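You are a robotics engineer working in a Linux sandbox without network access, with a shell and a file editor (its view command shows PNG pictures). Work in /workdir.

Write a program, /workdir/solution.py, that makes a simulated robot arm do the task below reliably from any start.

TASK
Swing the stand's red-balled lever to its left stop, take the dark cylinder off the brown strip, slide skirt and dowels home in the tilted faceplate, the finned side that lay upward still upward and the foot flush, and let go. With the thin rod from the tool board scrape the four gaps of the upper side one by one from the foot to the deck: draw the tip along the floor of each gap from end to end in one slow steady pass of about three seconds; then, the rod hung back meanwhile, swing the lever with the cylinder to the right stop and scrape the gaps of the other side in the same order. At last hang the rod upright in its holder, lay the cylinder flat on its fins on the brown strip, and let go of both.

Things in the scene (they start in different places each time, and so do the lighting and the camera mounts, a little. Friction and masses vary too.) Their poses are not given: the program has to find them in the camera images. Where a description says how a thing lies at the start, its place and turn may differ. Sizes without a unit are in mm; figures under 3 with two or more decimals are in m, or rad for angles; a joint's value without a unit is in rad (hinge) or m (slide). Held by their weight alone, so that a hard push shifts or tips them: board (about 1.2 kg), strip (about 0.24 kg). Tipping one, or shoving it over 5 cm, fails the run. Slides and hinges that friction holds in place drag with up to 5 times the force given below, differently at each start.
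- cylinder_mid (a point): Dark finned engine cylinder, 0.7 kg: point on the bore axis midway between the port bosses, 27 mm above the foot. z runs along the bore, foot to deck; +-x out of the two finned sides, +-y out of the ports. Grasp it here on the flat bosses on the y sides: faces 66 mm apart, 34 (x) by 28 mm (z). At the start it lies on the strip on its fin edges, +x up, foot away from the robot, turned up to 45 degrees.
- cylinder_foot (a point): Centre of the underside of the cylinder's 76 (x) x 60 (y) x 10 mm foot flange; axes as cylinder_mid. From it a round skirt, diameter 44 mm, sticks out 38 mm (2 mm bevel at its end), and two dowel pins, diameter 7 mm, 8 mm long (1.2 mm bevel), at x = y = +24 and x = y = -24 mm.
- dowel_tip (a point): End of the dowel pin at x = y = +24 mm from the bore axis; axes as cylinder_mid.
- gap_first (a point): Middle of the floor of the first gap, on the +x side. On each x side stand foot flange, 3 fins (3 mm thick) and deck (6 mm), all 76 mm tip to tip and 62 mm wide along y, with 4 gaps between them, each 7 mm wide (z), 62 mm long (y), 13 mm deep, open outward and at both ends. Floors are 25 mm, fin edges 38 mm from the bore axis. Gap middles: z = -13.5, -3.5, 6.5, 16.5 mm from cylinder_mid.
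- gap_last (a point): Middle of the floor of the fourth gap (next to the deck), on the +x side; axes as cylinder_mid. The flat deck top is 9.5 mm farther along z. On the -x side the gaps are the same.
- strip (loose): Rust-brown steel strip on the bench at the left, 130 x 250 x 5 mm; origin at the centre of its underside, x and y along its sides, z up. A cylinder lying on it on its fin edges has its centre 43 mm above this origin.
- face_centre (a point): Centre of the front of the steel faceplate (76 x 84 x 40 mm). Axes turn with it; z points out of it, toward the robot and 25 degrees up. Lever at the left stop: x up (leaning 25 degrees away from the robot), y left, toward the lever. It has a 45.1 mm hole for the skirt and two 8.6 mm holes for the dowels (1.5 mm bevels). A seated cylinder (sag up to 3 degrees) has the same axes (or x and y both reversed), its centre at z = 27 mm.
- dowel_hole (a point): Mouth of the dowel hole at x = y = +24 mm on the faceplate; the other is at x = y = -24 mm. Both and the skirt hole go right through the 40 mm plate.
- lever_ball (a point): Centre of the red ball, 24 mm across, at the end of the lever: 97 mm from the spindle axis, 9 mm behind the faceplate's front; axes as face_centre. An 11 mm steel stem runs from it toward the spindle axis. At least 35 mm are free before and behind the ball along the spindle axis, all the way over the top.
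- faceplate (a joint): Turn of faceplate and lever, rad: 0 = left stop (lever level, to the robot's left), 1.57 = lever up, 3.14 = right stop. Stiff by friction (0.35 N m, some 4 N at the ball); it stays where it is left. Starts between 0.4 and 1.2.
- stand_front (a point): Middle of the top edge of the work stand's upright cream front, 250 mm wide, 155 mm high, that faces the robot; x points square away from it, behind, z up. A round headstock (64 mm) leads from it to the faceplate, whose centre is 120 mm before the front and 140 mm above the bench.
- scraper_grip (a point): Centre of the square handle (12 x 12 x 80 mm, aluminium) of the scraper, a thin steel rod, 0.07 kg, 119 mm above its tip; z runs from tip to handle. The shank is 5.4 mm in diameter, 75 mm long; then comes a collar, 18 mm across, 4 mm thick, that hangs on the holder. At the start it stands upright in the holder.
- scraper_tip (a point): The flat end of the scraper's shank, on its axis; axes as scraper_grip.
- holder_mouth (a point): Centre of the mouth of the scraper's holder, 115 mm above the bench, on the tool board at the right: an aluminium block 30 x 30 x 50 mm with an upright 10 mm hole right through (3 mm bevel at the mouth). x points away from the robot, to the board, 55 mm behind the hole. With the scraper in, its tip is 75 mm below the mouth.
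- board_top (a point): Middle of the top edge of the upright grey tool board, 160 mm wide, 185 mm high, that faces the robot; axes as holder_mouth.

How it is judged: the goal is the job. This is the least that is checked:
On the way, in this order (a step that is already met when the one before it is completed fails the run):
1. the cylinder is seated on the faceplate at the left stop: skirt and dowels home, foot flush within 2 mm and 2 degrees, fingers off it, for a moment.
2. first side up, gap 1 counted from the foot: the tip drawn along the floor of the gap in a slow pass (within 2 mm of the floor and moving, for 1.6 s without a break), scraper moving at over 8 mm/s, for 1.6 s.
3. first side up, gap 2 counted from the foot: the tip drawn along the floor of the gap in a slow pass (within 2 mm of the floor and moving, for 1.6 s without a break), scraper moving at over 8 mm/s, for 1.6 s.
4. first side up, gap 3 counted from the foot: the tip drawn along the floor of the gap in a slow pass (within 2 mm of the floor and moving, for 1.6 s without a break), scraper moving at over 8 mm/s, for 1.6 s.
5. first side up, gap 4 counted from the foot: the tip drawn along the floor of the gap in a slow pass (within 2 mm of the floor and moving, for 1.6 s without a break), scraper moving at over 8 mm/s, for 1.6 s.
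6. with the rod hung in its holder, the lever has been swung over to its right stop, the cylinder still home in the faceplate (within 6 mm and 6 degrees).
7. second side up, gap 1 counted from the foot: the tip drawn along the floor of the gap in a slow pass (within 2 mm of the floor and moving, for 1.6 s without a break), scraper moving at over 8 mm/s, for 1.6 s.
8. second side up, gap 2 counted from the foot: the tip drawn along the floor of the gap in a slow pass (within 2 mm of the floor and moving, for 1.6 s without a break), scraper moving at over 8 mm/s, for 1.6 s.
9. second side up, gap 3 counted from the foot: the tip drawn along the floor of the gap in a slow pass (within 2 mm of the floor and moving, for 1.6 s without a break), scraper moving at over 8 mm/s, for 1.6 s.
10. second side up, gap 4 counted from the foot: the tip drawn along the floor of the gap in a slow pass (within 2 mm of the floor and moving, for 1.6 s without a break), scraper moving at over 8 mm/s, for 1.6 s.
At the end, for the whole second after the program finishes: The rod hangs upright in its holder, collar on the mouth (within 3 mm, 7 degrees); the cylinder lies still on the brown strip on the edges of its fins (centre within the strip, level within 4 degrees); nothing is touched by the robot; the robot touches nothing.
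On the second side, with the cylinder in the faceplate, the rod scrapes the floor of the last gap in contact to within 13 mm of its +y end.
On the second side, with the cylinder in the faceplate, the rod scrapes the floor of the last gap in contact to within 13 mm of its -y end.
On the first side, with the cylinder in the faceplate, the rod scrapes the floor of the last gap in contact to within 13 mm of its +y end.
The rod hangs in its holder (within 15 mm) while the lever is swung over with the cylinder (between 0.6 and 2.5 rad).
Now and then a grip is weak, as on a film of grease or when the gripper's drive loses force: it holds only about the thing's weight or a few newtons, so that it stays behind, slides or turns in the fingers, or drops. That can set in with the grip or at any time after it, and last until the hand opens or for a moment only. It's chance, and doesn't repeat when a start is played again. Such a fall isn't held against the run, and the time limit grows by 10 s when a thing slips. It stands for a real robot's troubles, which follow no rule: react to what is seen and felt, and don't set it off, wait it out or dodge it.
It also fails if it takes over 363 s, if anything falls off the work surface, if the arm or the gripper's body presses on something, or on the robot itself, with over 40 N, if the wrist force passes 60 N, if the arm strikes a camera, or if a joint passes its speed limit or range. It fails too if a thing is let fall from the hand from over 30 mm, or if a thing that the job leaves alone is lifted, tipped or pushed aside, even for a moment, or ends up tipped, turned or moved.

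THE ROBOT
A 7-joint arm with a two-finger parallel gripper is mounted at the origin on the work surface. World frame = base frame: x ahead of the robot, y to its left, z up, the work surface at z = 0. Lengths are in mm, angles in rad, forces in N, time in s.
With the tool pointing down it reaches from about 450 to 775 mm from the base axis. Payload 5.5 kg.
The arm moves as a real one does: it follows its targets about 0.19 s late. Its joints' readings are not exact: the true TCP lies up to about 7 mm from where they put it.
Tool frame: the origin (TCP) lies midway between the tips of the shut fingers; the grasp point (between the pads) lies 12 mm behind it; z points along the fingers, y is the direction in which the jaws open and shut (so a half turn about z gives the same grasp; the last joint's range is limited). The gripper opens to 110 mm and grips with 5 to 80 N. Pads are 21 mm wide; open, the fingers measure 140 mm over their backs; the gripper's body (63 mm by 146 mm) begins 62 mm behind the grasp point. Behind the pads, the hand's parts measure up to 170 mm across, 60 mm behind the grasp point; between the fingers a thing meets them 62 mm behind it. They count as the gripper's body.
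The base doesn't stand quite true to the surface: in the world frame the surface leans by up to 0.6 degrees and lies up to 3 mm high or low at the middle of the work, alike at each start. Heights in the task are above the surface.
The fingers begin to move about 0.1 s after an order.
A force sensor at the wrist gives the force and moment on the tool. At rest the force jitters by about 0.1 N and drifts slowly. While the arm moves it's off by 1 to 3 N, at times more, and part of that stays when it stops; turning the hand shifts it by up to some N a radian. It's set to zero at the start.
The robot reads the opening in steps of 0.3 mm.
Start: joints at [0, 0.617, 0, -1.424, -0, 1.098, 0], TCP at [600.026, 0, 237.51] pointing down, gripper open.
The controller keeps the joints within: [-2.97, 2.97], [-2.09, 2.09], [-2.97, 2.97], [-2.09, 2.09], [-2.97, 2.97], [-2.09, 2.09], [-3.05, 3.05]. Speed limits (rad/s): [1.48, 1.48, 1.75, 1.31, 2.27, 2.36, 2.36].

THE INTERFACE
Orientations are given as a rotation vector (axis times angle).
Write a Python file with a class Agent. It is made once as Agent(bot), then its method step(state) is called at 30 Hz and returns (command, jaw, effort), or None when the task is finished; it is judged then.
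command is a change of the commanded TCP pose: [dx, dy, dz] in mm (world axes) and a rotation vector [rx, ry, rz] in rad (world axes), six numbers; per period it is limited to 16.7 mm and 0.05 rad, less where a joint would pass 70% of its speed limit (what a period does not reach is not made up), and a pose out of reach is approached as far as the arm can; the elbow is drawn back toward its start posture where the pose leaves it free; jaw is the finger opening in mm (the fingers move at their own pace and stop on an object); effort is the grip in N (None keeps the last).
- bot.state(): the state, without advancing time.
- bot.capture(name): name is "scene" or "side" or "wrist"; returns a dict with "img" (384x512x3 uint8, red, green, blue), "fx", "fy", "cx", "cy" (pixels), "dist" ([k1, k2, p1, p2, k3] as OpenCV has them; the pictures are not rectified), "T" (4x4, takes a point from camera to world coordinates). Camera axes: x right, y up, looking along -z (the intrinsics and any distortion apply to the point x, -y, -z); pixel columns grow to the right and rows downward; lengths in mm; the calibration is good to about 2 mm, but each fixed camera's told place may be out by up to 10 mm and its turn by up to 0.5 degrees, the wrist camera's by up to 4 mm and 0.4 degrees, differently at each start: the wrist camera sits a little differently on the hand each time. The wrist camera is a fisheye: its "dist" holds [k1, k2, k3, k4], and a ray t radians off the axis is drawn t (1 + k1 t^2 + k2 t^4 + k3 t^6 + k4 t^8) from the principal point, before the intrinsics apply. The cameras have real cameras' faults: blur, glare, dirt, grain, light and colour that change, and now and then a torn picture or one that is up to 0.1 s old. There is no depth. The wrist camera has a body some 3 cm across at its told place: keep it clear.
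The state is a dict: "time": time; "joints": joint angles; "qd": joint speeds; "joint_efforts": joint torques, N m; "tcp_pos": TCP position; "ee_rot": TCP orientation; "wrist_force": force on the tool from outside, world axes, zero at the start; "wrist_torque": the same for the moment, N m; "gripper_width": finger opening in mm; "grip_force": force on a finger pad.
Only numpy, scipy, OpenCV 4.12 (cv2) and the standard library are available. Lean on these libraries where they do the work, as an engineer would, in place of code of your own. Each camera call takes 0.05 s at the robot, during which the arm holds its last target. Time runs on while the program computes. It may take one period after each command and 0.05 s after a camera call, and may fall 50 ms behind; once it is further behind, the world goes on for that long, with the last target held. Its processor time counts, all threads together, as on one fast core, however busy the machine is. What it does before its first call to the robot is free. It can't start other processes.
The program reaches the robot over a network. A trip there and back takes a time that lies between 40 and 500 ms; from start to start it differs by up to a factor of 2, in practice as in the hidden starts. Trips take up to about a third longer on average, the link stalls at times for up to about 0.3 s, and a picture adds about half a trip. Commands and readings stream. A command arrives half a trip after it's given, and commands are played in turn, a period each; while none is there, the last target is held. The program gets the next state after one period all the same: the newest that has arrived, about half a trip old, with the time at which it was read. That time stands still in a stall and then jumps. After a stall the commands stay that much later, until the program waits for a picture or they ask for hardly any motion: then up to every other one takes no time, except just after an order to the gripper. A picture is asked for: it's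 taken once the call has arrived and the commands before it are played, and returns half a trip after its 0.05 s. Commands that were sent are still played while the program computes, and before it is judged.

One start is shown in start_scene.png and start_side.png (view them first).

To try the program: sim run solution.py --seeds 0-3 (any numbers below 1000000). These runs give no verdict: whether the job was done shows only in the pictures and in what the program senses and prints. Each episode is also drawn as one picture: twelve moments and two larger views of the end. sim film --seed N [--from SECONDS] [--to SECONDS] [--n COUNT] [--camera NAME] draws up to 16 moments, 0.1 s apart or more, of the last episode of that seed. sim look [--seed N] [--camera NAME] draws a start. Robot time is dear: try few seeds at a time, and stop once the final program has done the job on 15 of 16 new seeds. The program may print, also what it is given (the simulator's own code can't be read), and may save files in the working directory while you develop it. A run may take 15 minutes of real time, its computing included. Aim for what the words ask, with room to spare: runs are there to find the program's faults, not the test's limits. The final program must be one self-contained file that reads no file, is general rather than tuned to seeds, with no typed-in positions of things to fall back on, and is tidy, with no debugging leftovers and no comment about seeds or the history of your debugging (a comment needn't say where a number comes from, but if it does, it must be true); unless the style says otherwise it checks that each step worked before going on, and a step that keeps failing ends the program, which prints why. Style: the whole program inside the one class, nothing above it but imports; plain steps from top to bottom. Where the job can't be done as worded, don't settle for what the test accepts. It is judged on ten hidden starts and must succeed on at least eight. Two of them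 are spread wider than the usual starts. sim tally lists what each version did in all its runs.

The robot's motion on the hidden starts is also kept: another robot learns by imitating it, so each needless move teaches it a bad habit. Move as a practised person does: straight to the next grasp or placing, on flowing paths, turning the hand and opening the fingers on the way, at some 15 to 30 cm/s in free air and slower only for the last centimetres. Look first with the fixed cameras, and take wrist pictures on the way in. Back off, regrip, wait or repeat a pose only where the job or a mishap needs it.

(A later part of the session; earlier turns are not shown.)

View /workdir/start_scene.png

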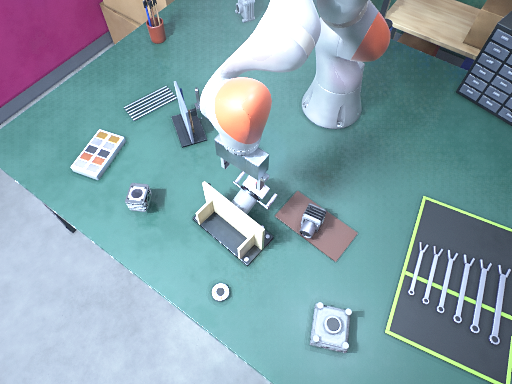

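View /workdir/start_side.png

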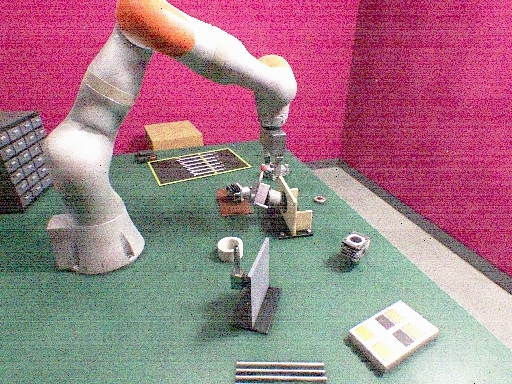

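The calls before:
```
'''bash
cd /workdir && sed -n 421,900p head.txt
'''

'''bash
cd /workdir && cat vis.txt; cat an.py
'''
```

```text
    def steady_time(record):
        """Longest time without a halt in rows of (time, travel, ...)."""
        longest = current = 0.0
        for before, after in zip(record, record[1:]):
            time = after[0] - before[0]
            if time > 0:
                moving = (after[1] - before[1]) / time > (9.5 if time < 0.1 else 13)
                current = current + time if moving else 0.0
                longest = max(longest, current)
        return longest

    def put_rod_away(self):
        if self.load is None and not self.hangs(self.things['rod']):
            yield from self.pick_up_rod()
        if self.load:
            yield from self.hang_rod()
        else:
            yield from self.go(self.in_holder(85) @ self.pose((0, 0, self.ROD_GRIP - 12), (0, np.pi, 0)), jaw=38)
            view = yield from self.look()
            self.see_board(view)
            self.see_hanging(view)

    def hanging_yaw(self, held, loaded=True):
        """A turn about the holder's axis at which the hand can hang the rod, or None."""
        for margin, yaw in product((12, 4), np.radians(sorted(range(-165, 181, 15), key=abs))):
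            if self.free([self.in_holder(height, yaw) @ inv(held) for height in (0, 50, 140)], 38, margin, 'rod', False):
                return yaw
        return None

    def hang_rod(self):
        """Lower the rod into its holder until the collar bears, and let go."""
        def hand(height):
            return self.in_holder(height, yaw) @ inv(self.held)

        self.wary, self.regrasp, self.track = False, True, None
        yaw = self.hanging_yaw(self.held) or 0.0
        yield from self.go(hand(95), into=(0, 0, 45))
        view = yield from self.look()
        moved = self.see_load(view)
        self.see_board(view)
        if moved > 8:
            yield from self.travel([hand(95)], 100)
            view = yield from self.look()
            self.see_load(view)
        yield from self.travel([hand(82), hand(68), hand(10), hand(2.5)], (70, 70, 130, 40), 0.2)
        yield from self.arrive(1.5)
        height = yield from self.lower(hand, 2.5, -5, 2.5, self.force(3), 1.5)
        self.say('hung', height)  #D
        yield from self.release(38)
        self.things['rod'] = self.in_holder(0)
        self.exit = -self.target[:3, 2] * 75
        self.require(height > -5, 'the collar is not felt on the holder')
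        self.report('Rod hung in its holder')

    def pick_up_rod(self):
        """Take a rod that lies on the bench, the hand leaning so that it can then hang it."""
        def choose():
            rod = self.things['rod']
            for lean, flip in product(np.radians([35, 25, 15, 0]), (0, np.pi)):
                along = rod[:3, 2] * (1, 1, 0) / norm(rod[:2, 2])
                hand = self.axes(self.apply(rod, (0, 0, self.ROD_GRIP - 8)), np.cross((0, 0, 1), along),
                                 -np.sin(lean) * along - (0, 0, np.cos(lean))) @ self.pose(r=(0, 0, flip))
                hand[2, 3] += 10.5 * np.sin(lean) - 5
                if (self.free([hand, self.backed(hand, 80)], 38, 2, 'rod')
                        and self.hanging_yaw(inv(hand) @ rod) is not None):
                    return inv(rod) @ hand
            raise RuntimeError('the rod lies where it cannot be grasped')

        yield from self.go(self.backed(self.things['rod'] @ choose(), 70), jaw=38)
        view = yield from self.look()
        self.see_lying(view, 'rod')
        grasp = choose()
        hand = self.things['rod'] @ grasp
        yield from self.travel([self.backed(hand, 40), self.pose((0, 0, 6)) @ hand], 100)
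        yield from self.arrive(1.5)
        yield from self.lower(lambda height: self.pose((0, 0, height)) @ hand, 6, -5, 3, self.force(3), 2)
        yield from self.travel([self.pose((0, 0, 0.7)) @ self.target], 20, 0.1)
        grasp = inv(self.things['rod']) @ self.target
        yield from self.grip(12, 80)
        self.hold('rod', grasp, 12)
        self.exit = (0, 0, 150)

    # ------------------------------------------------------------------ after a mishap

    def recover(self):
        """Get back to a known state: put down what is badly held, find what was lost."""
        self.wary, self.track = False, None
        if self.load and not self.holding():
            name, last = self.load, self.load_pose()
            yield from self.release(92 if name == 'cylinder' else 38)
            self.exit = -self.target[:3, 2] * 60
            if name == 'rod' and self.hangs(last):
                self.things[name] = self.in_holder(0)
            elif name == 'cylinder' and self.in_faceplate(last, 60):
                self.things[name] = self.seat()
            else:
                self.missing = name, self.things.pop(name)
        elif self.load == 'rod' and self.regrasp:
            yield from self.return_rod()
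        elif self.load == 'cylinder':
            yield from self.return_cylinder()
        if self.missing:
            yield from self.search_bench(*self.missing)

    def return_rod(self):
        rod = self.load_pose()
        if self.hangs(rod) and (inv(self.things['board']) @ rod)[2, 3] < 105:
            yield from self.travel([self.in_holder(4) @ inv(self.held)], 40)
            yield from self.release(38)
            self.things['rod'], self.exit = self.in_holder(0), (0, 0, 60)
            return
        yield from self.go(self.target)
        view = yield from self.look()
        self.see_load(view, lost=True)
        yield from self.hang_rod()

    def return_cylinder(self):
        yield from self.wait(0.2)
        view = self.picture('wrist')
        if self.in_faceplate(self.load_pose(), 45):
            depth = self.see_depth(view)
            if depth < 24:
                yield from self.release(92)
                self.things['cylinder'] = self.seat() @ self.pose((0, 0, depth))
                self.exit = -self.target[:3, 2] * 60
                return
            yield from self.travel([self.pose(self.face()[:3, 2] * (50 - depth)) @ self.target], 40)
            view = yield from self.look()
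        self.see_load(view, lost=True)
        yield from self.lay_cylinder()

    def search_bench(self, name, last):
        """Look down on the place where a thing fell and find it in any of its resting poses."""
        x, y = last[:2, 3] * np.clip(norm(last[:2, 3]) - 30, 440, 650) / norm(last[:2, 3])
        self.looks = getattr(self, 'looks', 0) + 1
        yield from self.go(self.pose((x, y, 270), (0, 0, np.arctan2(y, x) - np.pi / 2 * (self.looks % 2 == 0)))
                           @ self.pose(r=(0, np.pi, 0)), jaw=110)
        view = yield from self.look()
        spots = last[:3, 3] * (1, 1, 0) + self.grid((-190, 190), (-190, 190), 7)
        turns = [turn @ rest for rest, span in self.rests[name] for turn in self.yaws(0, span - 1, 8)]
        T, score = self.find(name, [view], [view], turns, spots, 7, (5, 5, 4, .04, .04, .08), 10, self.around())
        self.say('searched', T, score)  #D
        self.require(score > 0.5, f'the {name} is not found')
        if name == 'cylinder' and T[:3, 0] @ (last[:3, 0] + (0, 0, 3)) < 0:
            T = T @ self.pose(r=(0, 0, np.pi))
        self.things[name], self.missing = T, None

    def not_there(self, name):
        self.missing = name, self.things.pop(name)
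        raise self.Mishap(f'the {name} is not where it was thought to be')

    # ------------------------------------------------------------------ where things are

    def face(self):
        """The faceplate's frame with the lever at the left stop."""
        return self.things['stand'] @ self.face_on_stand

    def seat(self):
        """Pose of a cylinder that is home, its upper side as +x."""
        return self.face() @ self.pose((0, 0, 27), (0, 0, np.pi * round(self.angle / np.pi) - self.angle))

    def depth(self, cylinder):
        """How far a cylinder stands out from home."""
        return (inv(self.seat()) @ cylinder)[2, 3]

    def in_faceplate(self, cylinder, within=33):
        x, y, z = (inv(self.seat()) @ cylinder)[:3, 3]
        return np.hypot(x, y) < 20 and -20 < z < within

    def set_lever(self, angle):
        self.angle = angle
        self.things['rotor'] = self.face() @ self.pose(r=(0, 0, -angle))

    def around(self, *but):
        """Shapes and poses of all known things but the named ones."""
        return [(self.shapes[name], T) for name, T in self.things.items() if name not in but]

    def picture(self, name):
        view = self.prepare(self.bot.capture(name))
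        view.update(fixed=name != 'wrist', robot=[], maps={})
        self.state = self.bot.state()
        if name == 'wrist' and self.mount is not None:
            view['hand'] = view['T'] @ inv(self.told_mount)
            view['T'] = view['hand'] @ self.mount
            view['robot'] = [(self.hand_shape(self.state['gripper_width']), view['hand'])]
        return view

    def look(self):
        """A wrist picture, once the lagging arm has caught up."""
        if not (yield from self.arrive(1.2)):
            self.target = self.tcp()
        return self.picture('wrist')

    def calibrate(self, view):
        """Find where the wrist camera really sits from where it sees the fingers."""
        if self.mount is None:
            told, hand, fingers = inv(self.tcp()) @ view['T'], self.tcp(), self.hand_shape(110)
            q, score, _ = self.fit([view], lambda q: [(fingers, view['T'] @ inv(self.nudged(told, q)))],
                                   (2, 2, 2, .003, .003, .003), reach=14)
            self.require(score > 0.4, 'the fingers are not seen')
            self.told_mount, self.mount = told, self.nudged(told, q)
            view.update(T=hand @ self.mount, hand=hand, robot=[(fingers, hand)])

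    def align(self, view):
        """Shift a fixed camera so that it agrees with the wrist camera about the stand."""
        shape, stand = self.shapes['stand'], self.things['stand']
        q, _, _ = self.fit([view], lambda q: [(shape, self.pose(q) @ stand)], (9, 9, 3), reach=8)
        view['T'] = self.pose(-q) @ view['T']

    def ball_angle(self, views, low, high):
        """The lever angle at which the pictures show a red disc of the ball's size."""
        angles = np.arange(low - 0.04, high + 0.05, 0.015)
        balls = self.apply(self.face(), np.column_stack([97 * np.sin(angles), 97 * np.cos(angles), 0 * angles - 9]))
        ring = np.array([(np.cos(a), np.sin(a)) for a in np.arange(16) * np.pi / 8])
        total = 0
        for view in views:
            r, g, b = cv2.split(view['smooth'])
            red = np.clip((r - g - 1.5 * abs(g - b)) / (r + g + b + 60), 0, 0.2)
            radius = 12 * view['fx'] / norm(balls - view['T'][:3, 3], axis=1)[:, None, None]
            for size, weight in ((0.5, 1), (0.85, 1), (1.2, -1)):
                pixels = self.project(view, balls)[:, None] + size * radius * ring
                total = total + weight * cv2.remap(red, np.float32(pixels), None, cv2.INTER_LINEAR).mean(1)
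        return angles[total.argmax()]

    def find_strip_and_cylinder(self, scene):
        r, g, b = cv2.split(cv2.GaussianBlur(scene['smooth'], (0, 0), 1))
        rust = np.clip((r - np.maximum(g, 0.9 * b) - abs(g - b)) / (r + g + b + 60) * 1500, 0, 60)
        brown = dict(scene, smooth=cv2.merge([rust] * 3), grain=2.0, maps={})
        strip, score = self.find('strip', [brown], [brown, scene], self.yaws(-40, 40, 5),
                                 self.grid((280, 760), (80, 540), 12), 12, (8, 8, .1, 1e-4, 1e-4, .05), 3)
        self.require(score > 0.35, 'the strip is not seen')
        cylinder, score = self.find('cylinder', [scene], [scene], [T @ self.lying for T in self.yaws(-60, 60, 10)],
                                    self.apply(strip, self.grid((-56, 56), (-112, 112), 4)), 4,
                                    (5, 5, 1, 1e-4, 1e-4, .1), 6)
        self.require(score > 0.25, 'the cylinder is not seen')
        self.things.update(strip=strip, cylinder=cylinder)
        self.say('strip', strip[:3, 3], (inv(self.things['stand']) @ cylinder)[:3, 3], score)  #D

    def find_board(self):
        """Find the tool board while the arm is away from it."""
        scene = self.picture('scene')
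        self.align(scene)
        views = [scene, self.side_view]
        board, score = self.find('board', views, views, self.yaws(-72, 6, 6),
                                 self.grid((300, 720), (-500, -60), 12), 12, (8, 8, 2, .002, .002, .05), 3)
        self.things['board'] = board
        self.things['rod'] = self.in_holder(0)
        self.say('board', board[:3, 3], score, (inv(self.things['stand']) @ board)[:3, 3])  #D

    def in_view(self, view, *but):
        """All that may hide the named things in a wrist picture."""
        return self.around(*but) + ([(self.shapes[self.load], view['hand'] @ self.held)] if self.load else [])

    def see(self, view, name, sigma, reach=12):
        """Correct a thing's pose from a wrist picture, within sigma in its own axes."""
        shape, T = self.shapes[name], self.things[name]
        q, score, _ = self.fit([view], lambda q: [(shape, self.nudged(T, q))], sigma, self.in_view(view, name), reach)
        if score > 0.3:
            self.things[name] = self.nudged(T, q)
        self.say('see', name, q, score)  #D
        return score

    def see_stand(self, view, lever_doubt=0.01, with_lever=True):
        def place(q):
            moved = self.nudged(face, q)
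            return [(self.shapes['stand'], moved @ inv(self.face_on_stand)),
                    (self.shapes['rotor'], moved @ self.pose(r=(0, 0, -angle - q[6])))][:1 + with_lever]

        face, angle = self.face(), self.angle
        q, score, _ = self.fit([view], place, (2, 2, 2, .003, .003, .003, lever_doubt),
                               self.in_view(view, 'stand', *['rotor'] * with_lever), 14)
        self.say('see stand', q, score, angle + q[6])  #D
        if score > 0.3:
            self.things['stand'] = place(q)[0][1]
            self.set_lever(angle + q[6])
        return score

    def see_seated(self, view):
        """Find the cylinder in the faceplate, however far it stands out."""
        self.see_stand(view)
        home = self.seat() @ self.sagged
        spots = np.outer(np.arange(0, 31, 1.5), home[:3, 2])
        fits = []
        for T in [home] + self.scan([view], self.shapes['cylinder'], [home - self.pose(home[:3, 3]) + np.eye(4)],
                                    home[:3, 3] + spots, 1.5, 2):
            self.things['cylinder'] = T
            fits.append((self.see(view, 'cylinder', (.5, .5, 1.2, .008, .012, .012), 5) + 0.06 * (T is home),
                         self.things['cylinder']))
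        score, self.things['cylinder'] = max(fits, key=lambda found: found[0])
        self.say('seated depth', self.depth(self.things['cylinder']), score)  #D
        if score < 0.42:
            self.not_there('cylinder')

    def see_depth(self, view):
        """How far the held cylinder stands out of the faceplate, whose hole it is in."""
        def place(q):
            return [(self.shapes['cylinder'], self.seat() @ self.pose((0, 0, depth + q[0])))]

        self.see_stand(view)
        fits, believed = [], self.depth(self.load_pose())
        for depth in np.arange(0, 41, 4.0):
            q, score, _ = self.fit([view], place, (1.5,), self.around(), 4)
            fits.append((score - 0.004 * abs(depth + q[0] - believed), depth + q[0]))
        self.say('depth', believed, np.array(fits).T)  #D
        return max(fits)[1]

    def see_lying(self, view, name):
        """Find a thing anew near where it is thought to lie."""
        T = self.things[name]
        rest = T - self.pose(T[:3, 3]) + np.eye(4)
        lean = 0.008 if abs((inv(self.things['strip']) @ T)[:2, 3] / (50, 100)).max() < 1 else 0.04
        found, score = self.find(name, [view], [view], [turn @ rest for turn in self.yaws(-15, 15, 5)],
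                                 T[:3, 3] + self.grid((-30, 30), (-30, 30), 3), 3, (2, 2, 2, lean, lean, .04))
        self.say('lying', found[:3, 3] - T[:3, 3], score)  #D
        if score < 0.42:
            self.not_there(name)
        self.things[name] = found

    def see_board(self, view):
        score = self.see(view, 'board', (5, 5, 3, .005, .005, .035), 20)
        if score < 0.55:
            T = self.things['board']
            found, better = self.find('board', [view], [view], self.yaws(-78, 12, 4),
                                      T[:3, 3] + self.grid((-70, 70), (-70, 70), 5), 5, (4, 4, 3, .005, .005, .04))
            if better > score:
                self.things['board'], score = found, better
        self.require(score > 0.4, 'the tool board is not seen')

    def see_hanging(self, view):
        """Find how the rod sits in the holder and how its square handle is turned."""
        fits = []
        for yaw in np.radians(np.arange(-40, 45, 10)):
            T = self.in_holder(0, yaw)
            q, score, _ = self.fit([view], lambda q: [(self.shapes['rod'], self.nudged(T, q))],
                                   (1.2, 1.2, .3, .005, .005, .08), self.around('rod'), 5)
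            fits.append((score, self.nudged(T, q)))
        score, self.things['rod'] = max(fits, key=lambda found: found[0])
        self.say('hanging', np.array([f[0] for f in fits]))  #D
        if score < 0.4:
            self.not_there('rod')

    def see_load(self, view, lost=False):
        """Correct the pose of the thing in the hand; returns how far its working end has moved."""
        def attempt(held, sigma, reach, bonus):
            def moved(q):
                return self.nudged(pads, q) @ inv(pads) @ held
            q, score, _ = self.fit([view], lambda q: [(shape, view['hand'] @ moved(q))], sigma, self.around(), reach)
            fits.append((score + bonus, moved(q)))

        shape, pads, fits, rod = self.shapes[self.load], self.pose((0, 0, -12)), [], self.load == 'rod'
        attempt(self.held, (.7, .2, .7, .004, .006, .004), 6, 0.04)
        attempt(self.held, (3, .3, 3, .005, .04, .2 if rod else .005), 14, 0.0)
        if lost or max(score for score, _ in fits) < 0.55:
            hand = view['hand'] - self.pose(view['hand'][:3, 3]) + np.eye(4)
            turns = [hand @ pads @ self.pose(r=(0, a, 0)) @ inv(pads) @ self.held
                     for a in np.radians(np.arange(-64, 65, 4))]
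            slides = self.grid((-12, 12), (-33, 51), 3) if rod else self.grid((-24, 24), (-18, 33), 3)
            for T in self.scan([view], shape, turns, self.apply(view['hand'], slides[:, [0, 2, 1]]), 3, 5):
                attempt(inv(view['hand']) @ T, (2, .3, 2, .005, .03, .1 if rod else .005), 8, -0.08)
        end, before = (0, 0, 0 if rod else -65), self.held
        self.held = max(fits, key=lambda found: found[0])[1]
        self.say('see load', np.array([f[0] for f in fits]), self.apply(self.held, end) - self.apply(before, end))  #D
        return norm(self.apply(self.held, end) - self.apply(before, end))

    # ------------------------------------------------------------------ the hand

    def tcp(self):
        return self.pose(self.state['tcp_pos'], self.state['ee_rot'])

    def load_pose(self):
        return self.tcp() @ self.held

    def force(self, count=2):
        return np.mean([self.states[-i]['wrist_force'] for i in range(1, count + 1)], 0)

    def torque(self, count=2):
        """Moment at the sensor, in N mm."""
        return 1000 * np.mean([self.states[-i]['wrist_torque'] for i in range(1, count + 1)], 0)

    @staticmethod
    def soften(force, band):
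        """What is left of a force beyond a dead band."""
        return force * max(0.0, 1 - band / (norm(force) + 1e-9))

    def holding(self):
        return self.state['gripper_width'] > (45 if self.load == 'cylinder' else 10)

    def gripping(self, width):
        return self.state['gripper_width'] > width - 3 and self.state['grip_force'] > 0.75 * self.effort

    def command(self, T):
        """The command that takes the target to T; the grip is watched all the while."""
        if self.load:
            self.require(self.holding(), f'the {self.load} has left the hand')
            if self.wary and not self.gripping(self.width):
                self.regrasp = True
                raise self.Mishap(f'the grip on the {self.load} is weak')
        change = [*(T[:3, 3] - self.target[:3, 3]), *self.turn(T @ inv(self.target))]
        self.target = T
        return change, self.jaw, self.effort

    def wait(self, seconds):
        for _ in range(round(seconds / self.DT)):
            yield self.command(self.target)

    def arrive(self, tolerance):
        """Wait for the arm to catch up with its target; tells whether it did."""
        for _ in range(40):
            if norm(self.state['tcp_pos'] - self.target[:3, 3]) < tolerance:
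                return True
            yield self.command(self.target)
        return False

    def backed(self, hand, distance):
        return hand @ self.pose((0, 0, -distance))

    def reach_in(self, hand):
        yield from self.travel([self.backed(hand, back) for back in (58, 12, 0)], (150, 150, 70))

    def grip(self, width, effort, meanwhile=None):
        """Close softly, so that the first finger does not knock, then squeeze."""
        yield from self.arrive(6)
        self.effort = 12
        for self.jaw in np.arange(width + 8, width - 5, -1.5):
            yield self.command(self.target)
        self.jaw, self.effort = 0, effort
        yield self.command(self.target)
        if meanwhile:
            meanwhile()
        for _ in range(24):
            if self.state['grip_force'] > 0.9 * effort:
                return
            yield self.command(self.target)

    def hold(self, name, grasp, width):
        self.width = self.state['gripper_width']
        self.say('gripped', self.width, self.state['grip_force'])  #D
        if not width - 2 < self.width < width + 6 or not self.gripping(width):
            self.jaw, self.exit = min(width + 26, 110), -self.target[:3, 2] * 60
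            raise self.Mishap(f'the {name} is not gripped well')
        self.load, self.held, self.width = name, inv(grasp), width
        del self.things[name]

    def release(self, opening):
        if self.load:
            self.things[self.load] = self.load_pose()
        self.load, self.jaw, self.wary, self.regrasp = None, opening, False, False
        width = self.state['gripper_width']
        for _ in range(45):
            yield self.command(self.target)
            if self.state['gripper_width'] > min(width + 3, opening - 1):
                return

    # ------------------------------------------------------------------ moving

    def joints(self, poses):
        """Joint angles for hand poses, elbow up; the third joint is left out."""
        wrist = poses[:, :3, 3] - 284 * poses[:, :3, 2] - (0, 0, 360)
        base = np.arctan2(wrist[:, 1], wrist[:, 0])
        elbow = np.arccos(np.clip(((wrist ** 2).sum(1) - 420 ** 2 - 400 ** 2) / (2 * 420 * 400), -1, 1))
        shoulder = (np.arctan2(np.hypot(wrist[:, 0], wrist[:, 1]), wrist[:, 2])
                    - np.arctan2(400 * np.sin(elbow), 420 + 400 * np.cos(elbow)))
        forearm = Rotation.from_euler('ZY', np.column_stack([base, shoulder + elbow]))
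        R = forearm.inv().as_matrix() @ poses[:, :3, :3]
        return np.column_stack([base, shoulder, elbow, np.arctan2(R[:, 1, 2], R[:, 0, 2]),
                                np.arccos(np.clip(R[:, 2, 2], -1, 1)), np.arctan2(R[:, 2, 1], -R[:, 2, 0])])

    def overreach(self, poses):
        """By how much (rad) the poses take a joint too near its limit or the arm too straight."""
        q = abs(np.unwrap(self.joints(poses), axis=0))
        return max(0, (q - (2.9, 2.0, 2.07, 2.2, 2.06, 2.95)).max(), (0.25 - q[:, [2, 4]]).max())

    def clearance(self, poses, opening, but=None, loaded=True):
        """Per hand pose, the least distance from hand, camera and load to bench and known things."""
        probes = [(x, y, -74, 0) for x in (-32, 0, 32) for y in np.linspace(-80, 80, 11)]
        probes += [(x, y, -100, 0) for x in (-32, 32) for y in (-74, -37, 0, 37, 74)]
        probes += [(0, 0, -150, 45), (0, 0, -210, 60), (0, 0, -284, 80)]
        probes += [(*self.mount[:3, 3], 20), (*self.mount[:3, 3] + (25, 0, 0), 18)]
        body = len(probes)
        probes += [(x, side * (opening / 2 + 7), z, 8) for x in (-4, 4) for side in (-1, 1) for z in (-7, -25, -45)]
```

```text
    # ------------------------------------------------------------------ geometry

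    @staticmethod
    def pose(p=(0, 0, 0), r=(0, 0, 0)):
        """4x4 pose from a position and a rotation vector."""
        T = np.eye(4)
        T[:3, :3] = cv2.Rodrigues(np.array(r, float))[0]
        T[:3, 3] = p
        return T

    @staticmethod
    def axes(p, y, z):
        """4x4 pose at p with the given z axis and its y axis as near to y as may be."""
        z = np.array(z, float) / norm(z)
        x = np.cross(y, z)
        x /= norm(x)
        T = np.eye(4)
        T[:3] = np.column_stack([x, np.cross(z, x), z, p])
        return T

    @staticmethod
    def turn(T):
        return Rotation.from_matrix(T[:3, :3]).as_rotvec()

    @staticmethod
    def apply(T, points):
        return np.asarray(points, float) @ T[:3, :3].T + T[:3, 3]

    def nudged(self, T, d):
        """T moved by d[:3] and turned by d[3:6] in its own axes."""
        return T @ self.pose(d[:3], d[3:6])

    # ------------------------------------------------------------------ shapes

    def box(self, x, y, z, weight=1.0, frame=None, corner=0.0):
        """Box over three ranges; its edges along z may be rounded. Weight 0: it only hides things."""
        span = np.sort(np.array([x, y, z], float), axis=1)
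        T = self.pose(span.mean(1))
        return dict(kind='box', T=T if frame is None else frame @ T, half=np.ptp(span, axis=1) / 2,
                    weight=weight, corner=corner)

    def post(self, a, b, radius, weight=1.0, rims=(-1, 1), frame=None):
        """Round bar from a to b; rims tells which of its two ends show an edge."""
        a, b = np.array(a, float), np.array(b, float)
        T = self.axes((a + b) / 2, np.eye(3)[np.argmin(abs(b - a))], b - a)
        return dict(kind='post', T=T if frame is None else frame @ T,
                    half=np.array([radius, radius, norm(b - a) / 2]), weight=weight, rims=rims)

    def sphere(self, centre, radius, weight=1.0):
        return dict(kind='ball', T=self.pose(centre), half=np.full(3, float(radius)), weight=weight)

    def shape(self, parts):
        """Collect parts, with the straight edges of the boxes and what hidden() needs."""
        lines = []
        for part in parts:
            if part['kind'] == 'box' and part['weight']:
                for i, a, b in product(range(3), (-1, 1), (-1, 1)):
                    end = np.roll([1.0, a, b], i) * part['half']
                    if i == 2:
                        end[:2] -= np.sign(end[:2]) * 0.29 * part['corner']
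                    else:
                        end[i] -= part['corner']
                    start = end * np.roll([-1, 1, 1], i)
                    lines.append([*self.apply(part['T'], [start, end]).ravel(), part['weight']])
        return dict(parts=parts, lines=np.array(lines).reshape(-1, 7),
                    inverse=np.array([inv(part['T']) for part in parts]),
                    core=np.array([part['half'] - 0.25 for part in parts]),
                    kind=np.array([part['kind'] for part in parts]))

    def outline(self, shape, eye, pitch):
        """Points on the edges and contours of a shape seen from eye, with tangents and weights."""
        lines, arcs = [shape['lines']], []
        for part in shape['parts']:
            if part['kind'] == 'box' or not part['weight']:
                continue
            T, (radius, _, half), weight = part['T'], part['half'], part['weight']
            if part['kind'] == 'ball':
                sight = eye - T[:3, 3]
                k = radius / norm(sight)
                T = self.axes(T[:3, 3] + sight * k * k, (0.3, 0.9, 0.1), sight)
                radius, levels = radius * np.sqrt(1 - min(k, 0.9) ** 2), [0]
            else:
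                ex, ey, _ = (eye - T[:3, 3]) @ T[:3, :3]
                levels = [half * side for side in part['rims']]
                if np.hypot(ex, ey) > radius:
                    for a in np.arctan2(ey, ex) + np.arccos(radius / np.hypot(ex, ey)) * np.array([-1, 1]):
                        ends = [[radius * np.cos(a), radius * np.sin(a), z] for z in (-half, half)]
                        lines.append([[*self.apply(T, ends).ravel(), weight]])
            a = np.linspace(0, 2 * np.pi, max(6, int(6.3 * radius / pitch)), endpoint=False)
            ring = np.outer(np.cos(a), T[:3, 0]) + np.outer(np.sin(a), T[:3, 1])
            along = np.outer(-np.sin(a), T[:3, 0]) + np.outer(np.cos(a), T[:3, 1])
            arcs += [np.column_stack([T[:3, 3] + z * T[:3, 2] + radius * ring, along, np.full(len(a), weight)])
                     for z in levels]
        lines = np.vstack(lines)
        run = lines[:, 3:6] - lines[:, :3]
        length = norm(run, axis=1)
        count = (length / pitch + 0.3).astype(int)
        i = np.repeat(np.arange(len(lines)), count)
        share = (np.arange(len(i)) - (np.cumsum(count) - count)[i] + 0.5) / count[i]
        rows = np.column_stack([lines[i, :3] + run[i] * share[:, None], run[i] / length[i, None], lines[i, 6]])
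        return np.vstack([rows] + arcs)

    def hidden(self, shape, eye, points):
        """Which points lie behind or inside the shape, seen from eye (all in the shape's frame)."""
        rot, core = shape['inverse'][:, :3, :3], shape['core']
        o = ((rot @ eye + shape['inverse'][:, :3, 3]) / core).astype(np.float32)[:, :, None]
        d = ((rot / core[:, :, None]) @ (points - eye).T).astype(np.float32) + np.float32(1e-7)
        near, far = (-np.sign(d) - o) / d, (np.sign(d) - o) / d
        for kind, n in (('post', 2), ('ball', 3)):
            k = shape['kind'] == kind
            if k.any():
                ok, dk = o[k, :n], d[k, :n]
                a, b, c = (dk * dk).sum(1), (ok * dk).sum(1), (ok * ok).sum(1) - 1
                disc = b * b - a * c
                root = np.where(disc > 0, np.sqrt(abs(disc)), -a)
                near[k, 0], far[k, 0] = (-b - root) / a, (-b + root) / a
        near, far = near.max(1), far.min(1)
        return ((near < far) & (near < 1) & (far > 0)).any(0)

    # ------------------------------------------------------------------ seeing

    def prepare(self, view):
        """Add the smoothed picture and its level of grain to a capture."""
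        image = view['img'].astype(np.float32)
        view['smooth'] = cv2.GaussianBlur(image, (0, 0), 0.8)
        step = norm(view['smooth'][2::4, ::4] - view['smooth'][:-2:4, ::4], axis=2) / 2
        view['grain'] = max(float(np.median(step)), 0.55)
        return view

    def project(self, view, points):
        """Pixels of world points."""
        T = view['T']
        c = (points - T[:3, 3]) @ T[:3, :3]
        x, y, z = c[..., 0], -c[..., 1], -c[..., 2]
        k = view['dist']
        if len(k) == 4:
            r = np.sqrt(x * x + y * y) + 1e-9
            t = np.arctan2(r, z)
            t2 = t * t
            scale = t * (1 + t2 * (k[0] + t2 * (k[1] + t2 * (k[2] + t2 * k[3])))) / r
            x, y = x * scale, y * scale
        else:
            z = np.maximum(z, 1.0)
            x, y = x / z, y / z
            r2 = x * x + y * y
            scale = 1 + r2 * (k[0] + r2 * (k[1] + r2 * k[4]))
            x, y = (x * scale + 2 * k[2] * x * y + k[3] * (r2 + 2 * x * x),
                    y * scale + 2 * k[3] * x * y + k[2] * (r2 + 2 * y * y))
        return np.stack([x * view['fx'] + view['cx'], y * view['fy'] + view['cy']], -1)

    def inside(self, pixels, margin=3):
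        return ((pixels > margin) & (pixels < np.array([511, 383]) - margin)).all(-1)

    def visible(self, view, things, others, spacing):
        """Visible edge points of things [(shape, pose)]: index, point, pixel, normal, weight, tangent."""
        eye = view['T'][:3, 3]
        rows = []
        for i, (shape, T) in enumerate(things):
            own_eye = self.apply(inv(T), eye)
            reach = np.median([norm(own_eye - part['T'][:3, 3]) for part in shape['parts']])
            edge = self.outline(shape, own_eye, spacing * reach / view['fx'])
            rows.append(np.column_stack([np.full(len(edge), i), edge, self.apply(T, edge[:, :3]),
                                         edge[:, 3:6] @ T[:3, :3].T]))
        rows = np.vstack(rows)
        rows = rows[self.inside(self.project(view, rows[:, 8:11]))]
        for shape, T in list(things) + list(others) + view['robot']:
            back = inv(T)
            rows = rows[~self.hidden(shape, self.apply(back, eye), self.apply(back, rows[:, 8:11]))]
        pixel = self.project(view, rows[:, 8:11])
        along = self.project(view, rows[:, 8:11] + 0.1 * rows[:, 11:14]) - pixel
        length = norm(along, axis=1) + 1e-9
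        squeeze = np.minimum(length * norm(rows[:, 8:11] - eye, axis=1) / (0.1 * view['fx']), 1)
        return dict(index=rows[:, 0].astype(int), point=rows[:, 1:4], tangent=rows[:, 4:7], pixel=pixel,
                    normal=along[:, ::-1] * (1, -1) / length[:, None], weight=rows[:, 7] * squeeze)

    def edge_profiles(self, view, edge, reach):
        """Across each edge point, per pixel: strength (0..1) and exact offset of picture edges."""
        across = np.arange(-reach - 2, reach + 3, dtype=np.float32)[None, :, None]
        normal = edge['normal'].astype(np.float32)[:, None]
        grid = edge['pixel'].astype(np.float32)[:, None] + across * normal
        side = normal[..., ::-1] * np.float32([1.7, -1.7])
        colour = sum(cv2.remap(view['smooth'], grid + k * side, None, cv2.INTER_LINEAR,
                               borderMode=cv2.BORDER_REPLICATE) for k in (-1, 0, 1))
        slope = norm(colour[:, 2:] - colour[:, :-2], axis=2) / 6
        left, mid, right = slope[:, :-2], slope[:, 1:-1], slope[:, 2:]
        peak = (mid > left) & (mid >= right)
        offset = across[:, 2:-2, 0] + peak * 0.5 * (right - left) / np.maximum(2 * mid - left - right, 1e-6)
        return peak * mid ** 2 / (mid ** 2 + (3 * view['grain']) ** 2), offset

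    def fit(self, views, place, sigma, others=(), reach=12, start=None):
        """Fit the parameters q of place(q) -> [(shape, pose)] to the pictures' edges.

        sigma is the doubt about q = 0. Returns q, the share of the edges that were found,
        and the doubt that remains."""
        sigma = np.array(sigma, float)
        n = len(sigma)
        q = np.zeros(n) if start is None else np.array(start) / sigma
        for stage, span in enumerate((reach, min(reach, 6), 4)):
            things = place(q * sigma)
            moved = np.array([[T for _, T in place((q + 0.01 * e) * sigma)] for e in np.eye(n)])
            rows = []
            for view in views:
                edge = self.visible(view, things, others, 5 if view['fixed'] else 7)
                if len(edge['index']):
                    M = moved[:, edge['index'], :3]
                    shifted = self.project(view, (M[..., :3] @ edge['point'][:, :, None])[..., 0] + M[..., 3])
                    rows.append((((shifted - edge['pixel']) * edge['normal']).sum(2).T / 0.01, edge['weight'],
                                 *self.edge_profiles(view, edge, span)))
            if sum(len(row[1]) for row in rows) < 12:
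                return q * sigma, 0.0, sigma
            J, weight, strength, offset = (np.concatenate(column) for column in zip(*rows))
            step = self.search(J, weight, strength, q) if stage == 0 and reach > 4 else np.zeros(n)
            line = np.arange(len(J))
            for width in ((2.5, 2, 1.5), (2, 1.5, 1.2, 1.2), (1.2, 1, 1, 1))[stage]:
                miss = offset - (J @ step)[:, None]
                match = strength / (1 + (miss / width) ** 2) ** 2
                best = match.argmax(1)
                w = 0.3 * weight * match[line, best]
                H = J.T @ (J * w[:, None]) + np.eye(n)
                step = np.linalg.solve(H, J.T @ (w * offset[line, best]) - q)
            q = q + step
        found = (strength * np.exp(-0.5 * (miss / 1.2) ** 2)).max(1)
        return q * sigma, float(weight @ found / weight.sum()), np.sqrt(np.diag(inv(H))) * sigma

    def search(self, J, weight, strength, q):
        """Random search for the step that lays most edge points on picture edges."""
        count, width = strength.shape
        keep = self.random.permutation(count)[:350]
        J, weight, strength = J[keep].astype(np.float32), weight[keep], strength[keep].astype(np.float32)
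        base = (np.arange(len(keep)) * (width + 2))[None]
        steps, n = np.zeros((1, len(q))), len(q)
        stiffness, modes = np.linalg.eigh(J.T @ J / len(J))
        pixel_move = 1 / np.sqrt(np.maximum(stiffness, 1e-9))
        for scatter, blur, survivors in ((width / 4.5, 2.0, 30), (2.0, 1.4, 15), (1.2, 1.0, 6), (0.6, 1.0, 1)):
            table = cv2.GaussianBlur(strength, (9, 1), blur)
            table = np.pad(np.minimum(table * blur * 2.5, 1), ((0, 0), (1, 1)), mode='mean').ravel()
            noise = self.random.normal(size=(700, n)) * np.minimum(scatter * pixel_move, 0.9) @ modes.T
            steps = np.vstack([steps, steps[self.random.integers(len(steps), size=700)] + noise])
            column = np.clip(steps.astype(np.float32) @ J.T + (width / 2 + 1), 0, width + 1).astype(np.int32)
            score = table[base + column] @ weight - 0.8 * ((q + steps) ** 2).sum(1)
            steps = steps[np.argsort(-score)[:survivors]]
        return steps[0]

    def edge_maps(self, view, spread):
        """Per edge direction (8), how much more edge there is near a pixel than round about."""
        gx, gy = (cv2.Sobel(view['smooth'], cv2.CV_32F, i, 1 - i, scale=0.125) for i in (1, 0))
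        xx, yy, xy = (cv2.blur(cv2.transform(a * b, np.ones((1, 3))), (3, 3))
                      for a, b in ((gx, gx), (gy, gy), (gx, gy)))
        total = xx + yy + (4 * view['grain']) ** 2
        maps = []
        for a in np.arange(8) * np.pi / 4:
            m = np.maximum(((xx - yy) * np.float32(np.cos(a)) + xy * np.float32(2 * np.sin(a))) / total, 0) ** 2
            m = cv2.blur(cv2.dilate(m, np.ones((spread, spread))), (3, 3))
            m -= 0.7 * cv2.blur(m, (6 * spread + 1,) * 2)
            m[[0, -1]] = m[:, [0, -1]] = 0
            maps.append(m)
        return np.array(maps)

    def scan(self, views, shape, turns, spots, pitch, count=4):
        """Best poses of a shape among the poses `turns` shifted to each of the `spots`."""
        score = np.zeros((len(turns), len(spots)))
        middle = spots.mean(0)
        for view in views:
            spread = int(np.clip(pitch * view['fx'] / norm(view['T'][:3, 3] - middle), 1, 15)) | 1
            if spread not in view['maps']:
                view['maps'][spread] = self.edge_maps(view, spread)
            near = dict(view, robot=view['robot'] if np.ptp(spots, axis=0).max() < 100 else [])
            fast = dict(view, T=view['T'].astype(np.float32), dist=[float(k) for k in view['dist']])
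            for i, T in enumerate(turns):
                edge = self.visible(near, [(shape, self.pose(middle) @ T)], (), 6)
                keep = self.random.permutation(np.flatnonzero(edge['weight'] > 0.3))[:90]
                if len(keep) > 10:
                    points = self.apply(T, edge['point'][keep]).astype(np.float32)
                    pixel = self.project(fast, points[None] + spots[:, None].astype(np.float32)) + 0.5
                    bins = np.round(np.arctan2(*edge['normal'][keep].T[::-1]) * 8 / np.pi).astype(int) % 8
                    score[i] += view['maps'][spread][bins, np.clip(pixel[..., 1], 0, 383).astype(np.int32),
                                                     np.clip(pixel[..., 0], 0, 511).astype(np.int32)].mean(1)
        best = []
        for _ in range(count):
            i, j = np.unravel_index(score.argmax(), score.shape)
            best.append(self.pose(spots[j]) @ turns[i])
            alike = [norm(T[:3] - turns[i][:3]) < 0.4 for T in turns]
            score[np.ix_(alike, norm(spots - spots[j], axis=1) < 2.5 * pitch)] = -1
        return best

    def find(self, name, coarse, fine, turns, spots, pitch, sigma, count=4, others=()):
        """Scan the coarse views for a thing, fit the best guesses to the fine ones; sigma in world axes."""
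        def place(q):
            return [(shape, self.pose(guess[:3, 3] + q[:3], q[3:]) @ self.pose(-guess[:3, 3]) @ guess)]

        shape, fits = self.shapes[name], []
        for guess in self.scan(coarse, shape, turns, spots, pitch, count):
            reach = int(np.clip(1.2 * pitch * fine[0]['fx'] / norm(fine[0]['T'][:3, 3] - guess[:3, 3]), 4, 16))
            q, score, _ = self.fit(fine, place, sigma, others, reach)
            fits.append((place(q)[0][1], score))
        return max(fits, key=lambda found: found[1])

    def yaws(self, first, last, step):
        return [self.pose(r=(0, 0, np.radians(angle))) for angle in range(first, last + 1, step)]

    def grid(self, x, y, pitch):
        return np.array(list(product(np.arange(x[0], x[1] + 1, pitch), np.arange(y[0], y[1] + 1, pitch), [0.0])))

import pickle,sys,glob,cv2,numpy as np,importlib
sys.path.insert(0,'/workdir')
from numpy.linalg import inv,norm
import solution
from lib import draw,sheet,bundle
np.set_printoptions(precision=2,suppress=True,linewidth=200)
A=solution.Agent(None)
def rd(tag):
    f=open(tag if str(tag).endswith('pkl') else f'/workdir/d/run_{tag}.pkl','rb');R=dict(P=[],L=[],F=[],M=[])
    try:
        while 1:k,x=pickle.load(f);R[k].append(x)
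    except Exception:pass
    return R
def vw(R,f,i=0):
    p=R['P'][f['ids'][i]];v=A.prepare(dict(p));v['T']=f['Ts'][i];v['fixed']=p['name']!='wrist';v['robot']=[];v['maps']={};v['hand']=f['hand'];return v
def sh(R,f,l):return [(A.shapes[n] if n!='hand' else A.hand_shape(R['P'][f['ids'][0]]['st']['gripper_width']),T) for n,T in l]
def fits(R,t0=0,t1=999,scale=2):
    by={}
    for f in R['F']:
        if t0<=f['t']<=t1 and R['P'][f['ids'][0]]['name']=='wrist':
            d=by.setdefault(f['ids'][0],{});k=f['things'][0][0]
            if k not in d or f['score']>d[k]['score']:d[k]=f
    out=[]
    for i,d in by.items():
        im=cv2.resize(R['P'][i]['img'][...,::-1],None,fx=scale,fy=scale,interpolation=cv2.INTER_CUBIC)
        for n,f in enumerate(d.values()):
            e=A.visible(vw(R,f),sh(R,f,f['things']),sh(R,f,f['others']),6)
            for p in e['pixel']: cv2.circle(im,tuple(((p+.5)*scale*8-4).astype(int)),7,[(0,0,255),(0,255,255),(255,0,255)][n%3],-1,cv2.LINE_AA,3)
        cv2.putText(im,f"{i} t={f['t']:.1f} "+' '.join(f"{k} {f['score']:.2f}" for k,f in d.items()),(5,im.shape[0]-10),0,.6,(255,255,255),1);out.append(im)
    return out
def trace(R,t0,t1,every=2,axes=None):
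    for s,T,j,l in [x for x in R['L'] if t0<=x[0]['time']<=t1][::every]:
        M=T[:3,:3] if axes is None else axes
        print(f"{s['time']:.2f}",T[:3,3]@M,'err',(s['tcp_pos']-T[:3,3])@M,'F',s['wrist_force']@M,'M',s['wrist_torque']@M,f"w{s['gripper_width']:.1f} g{s['grip_force']:.0f}")
```

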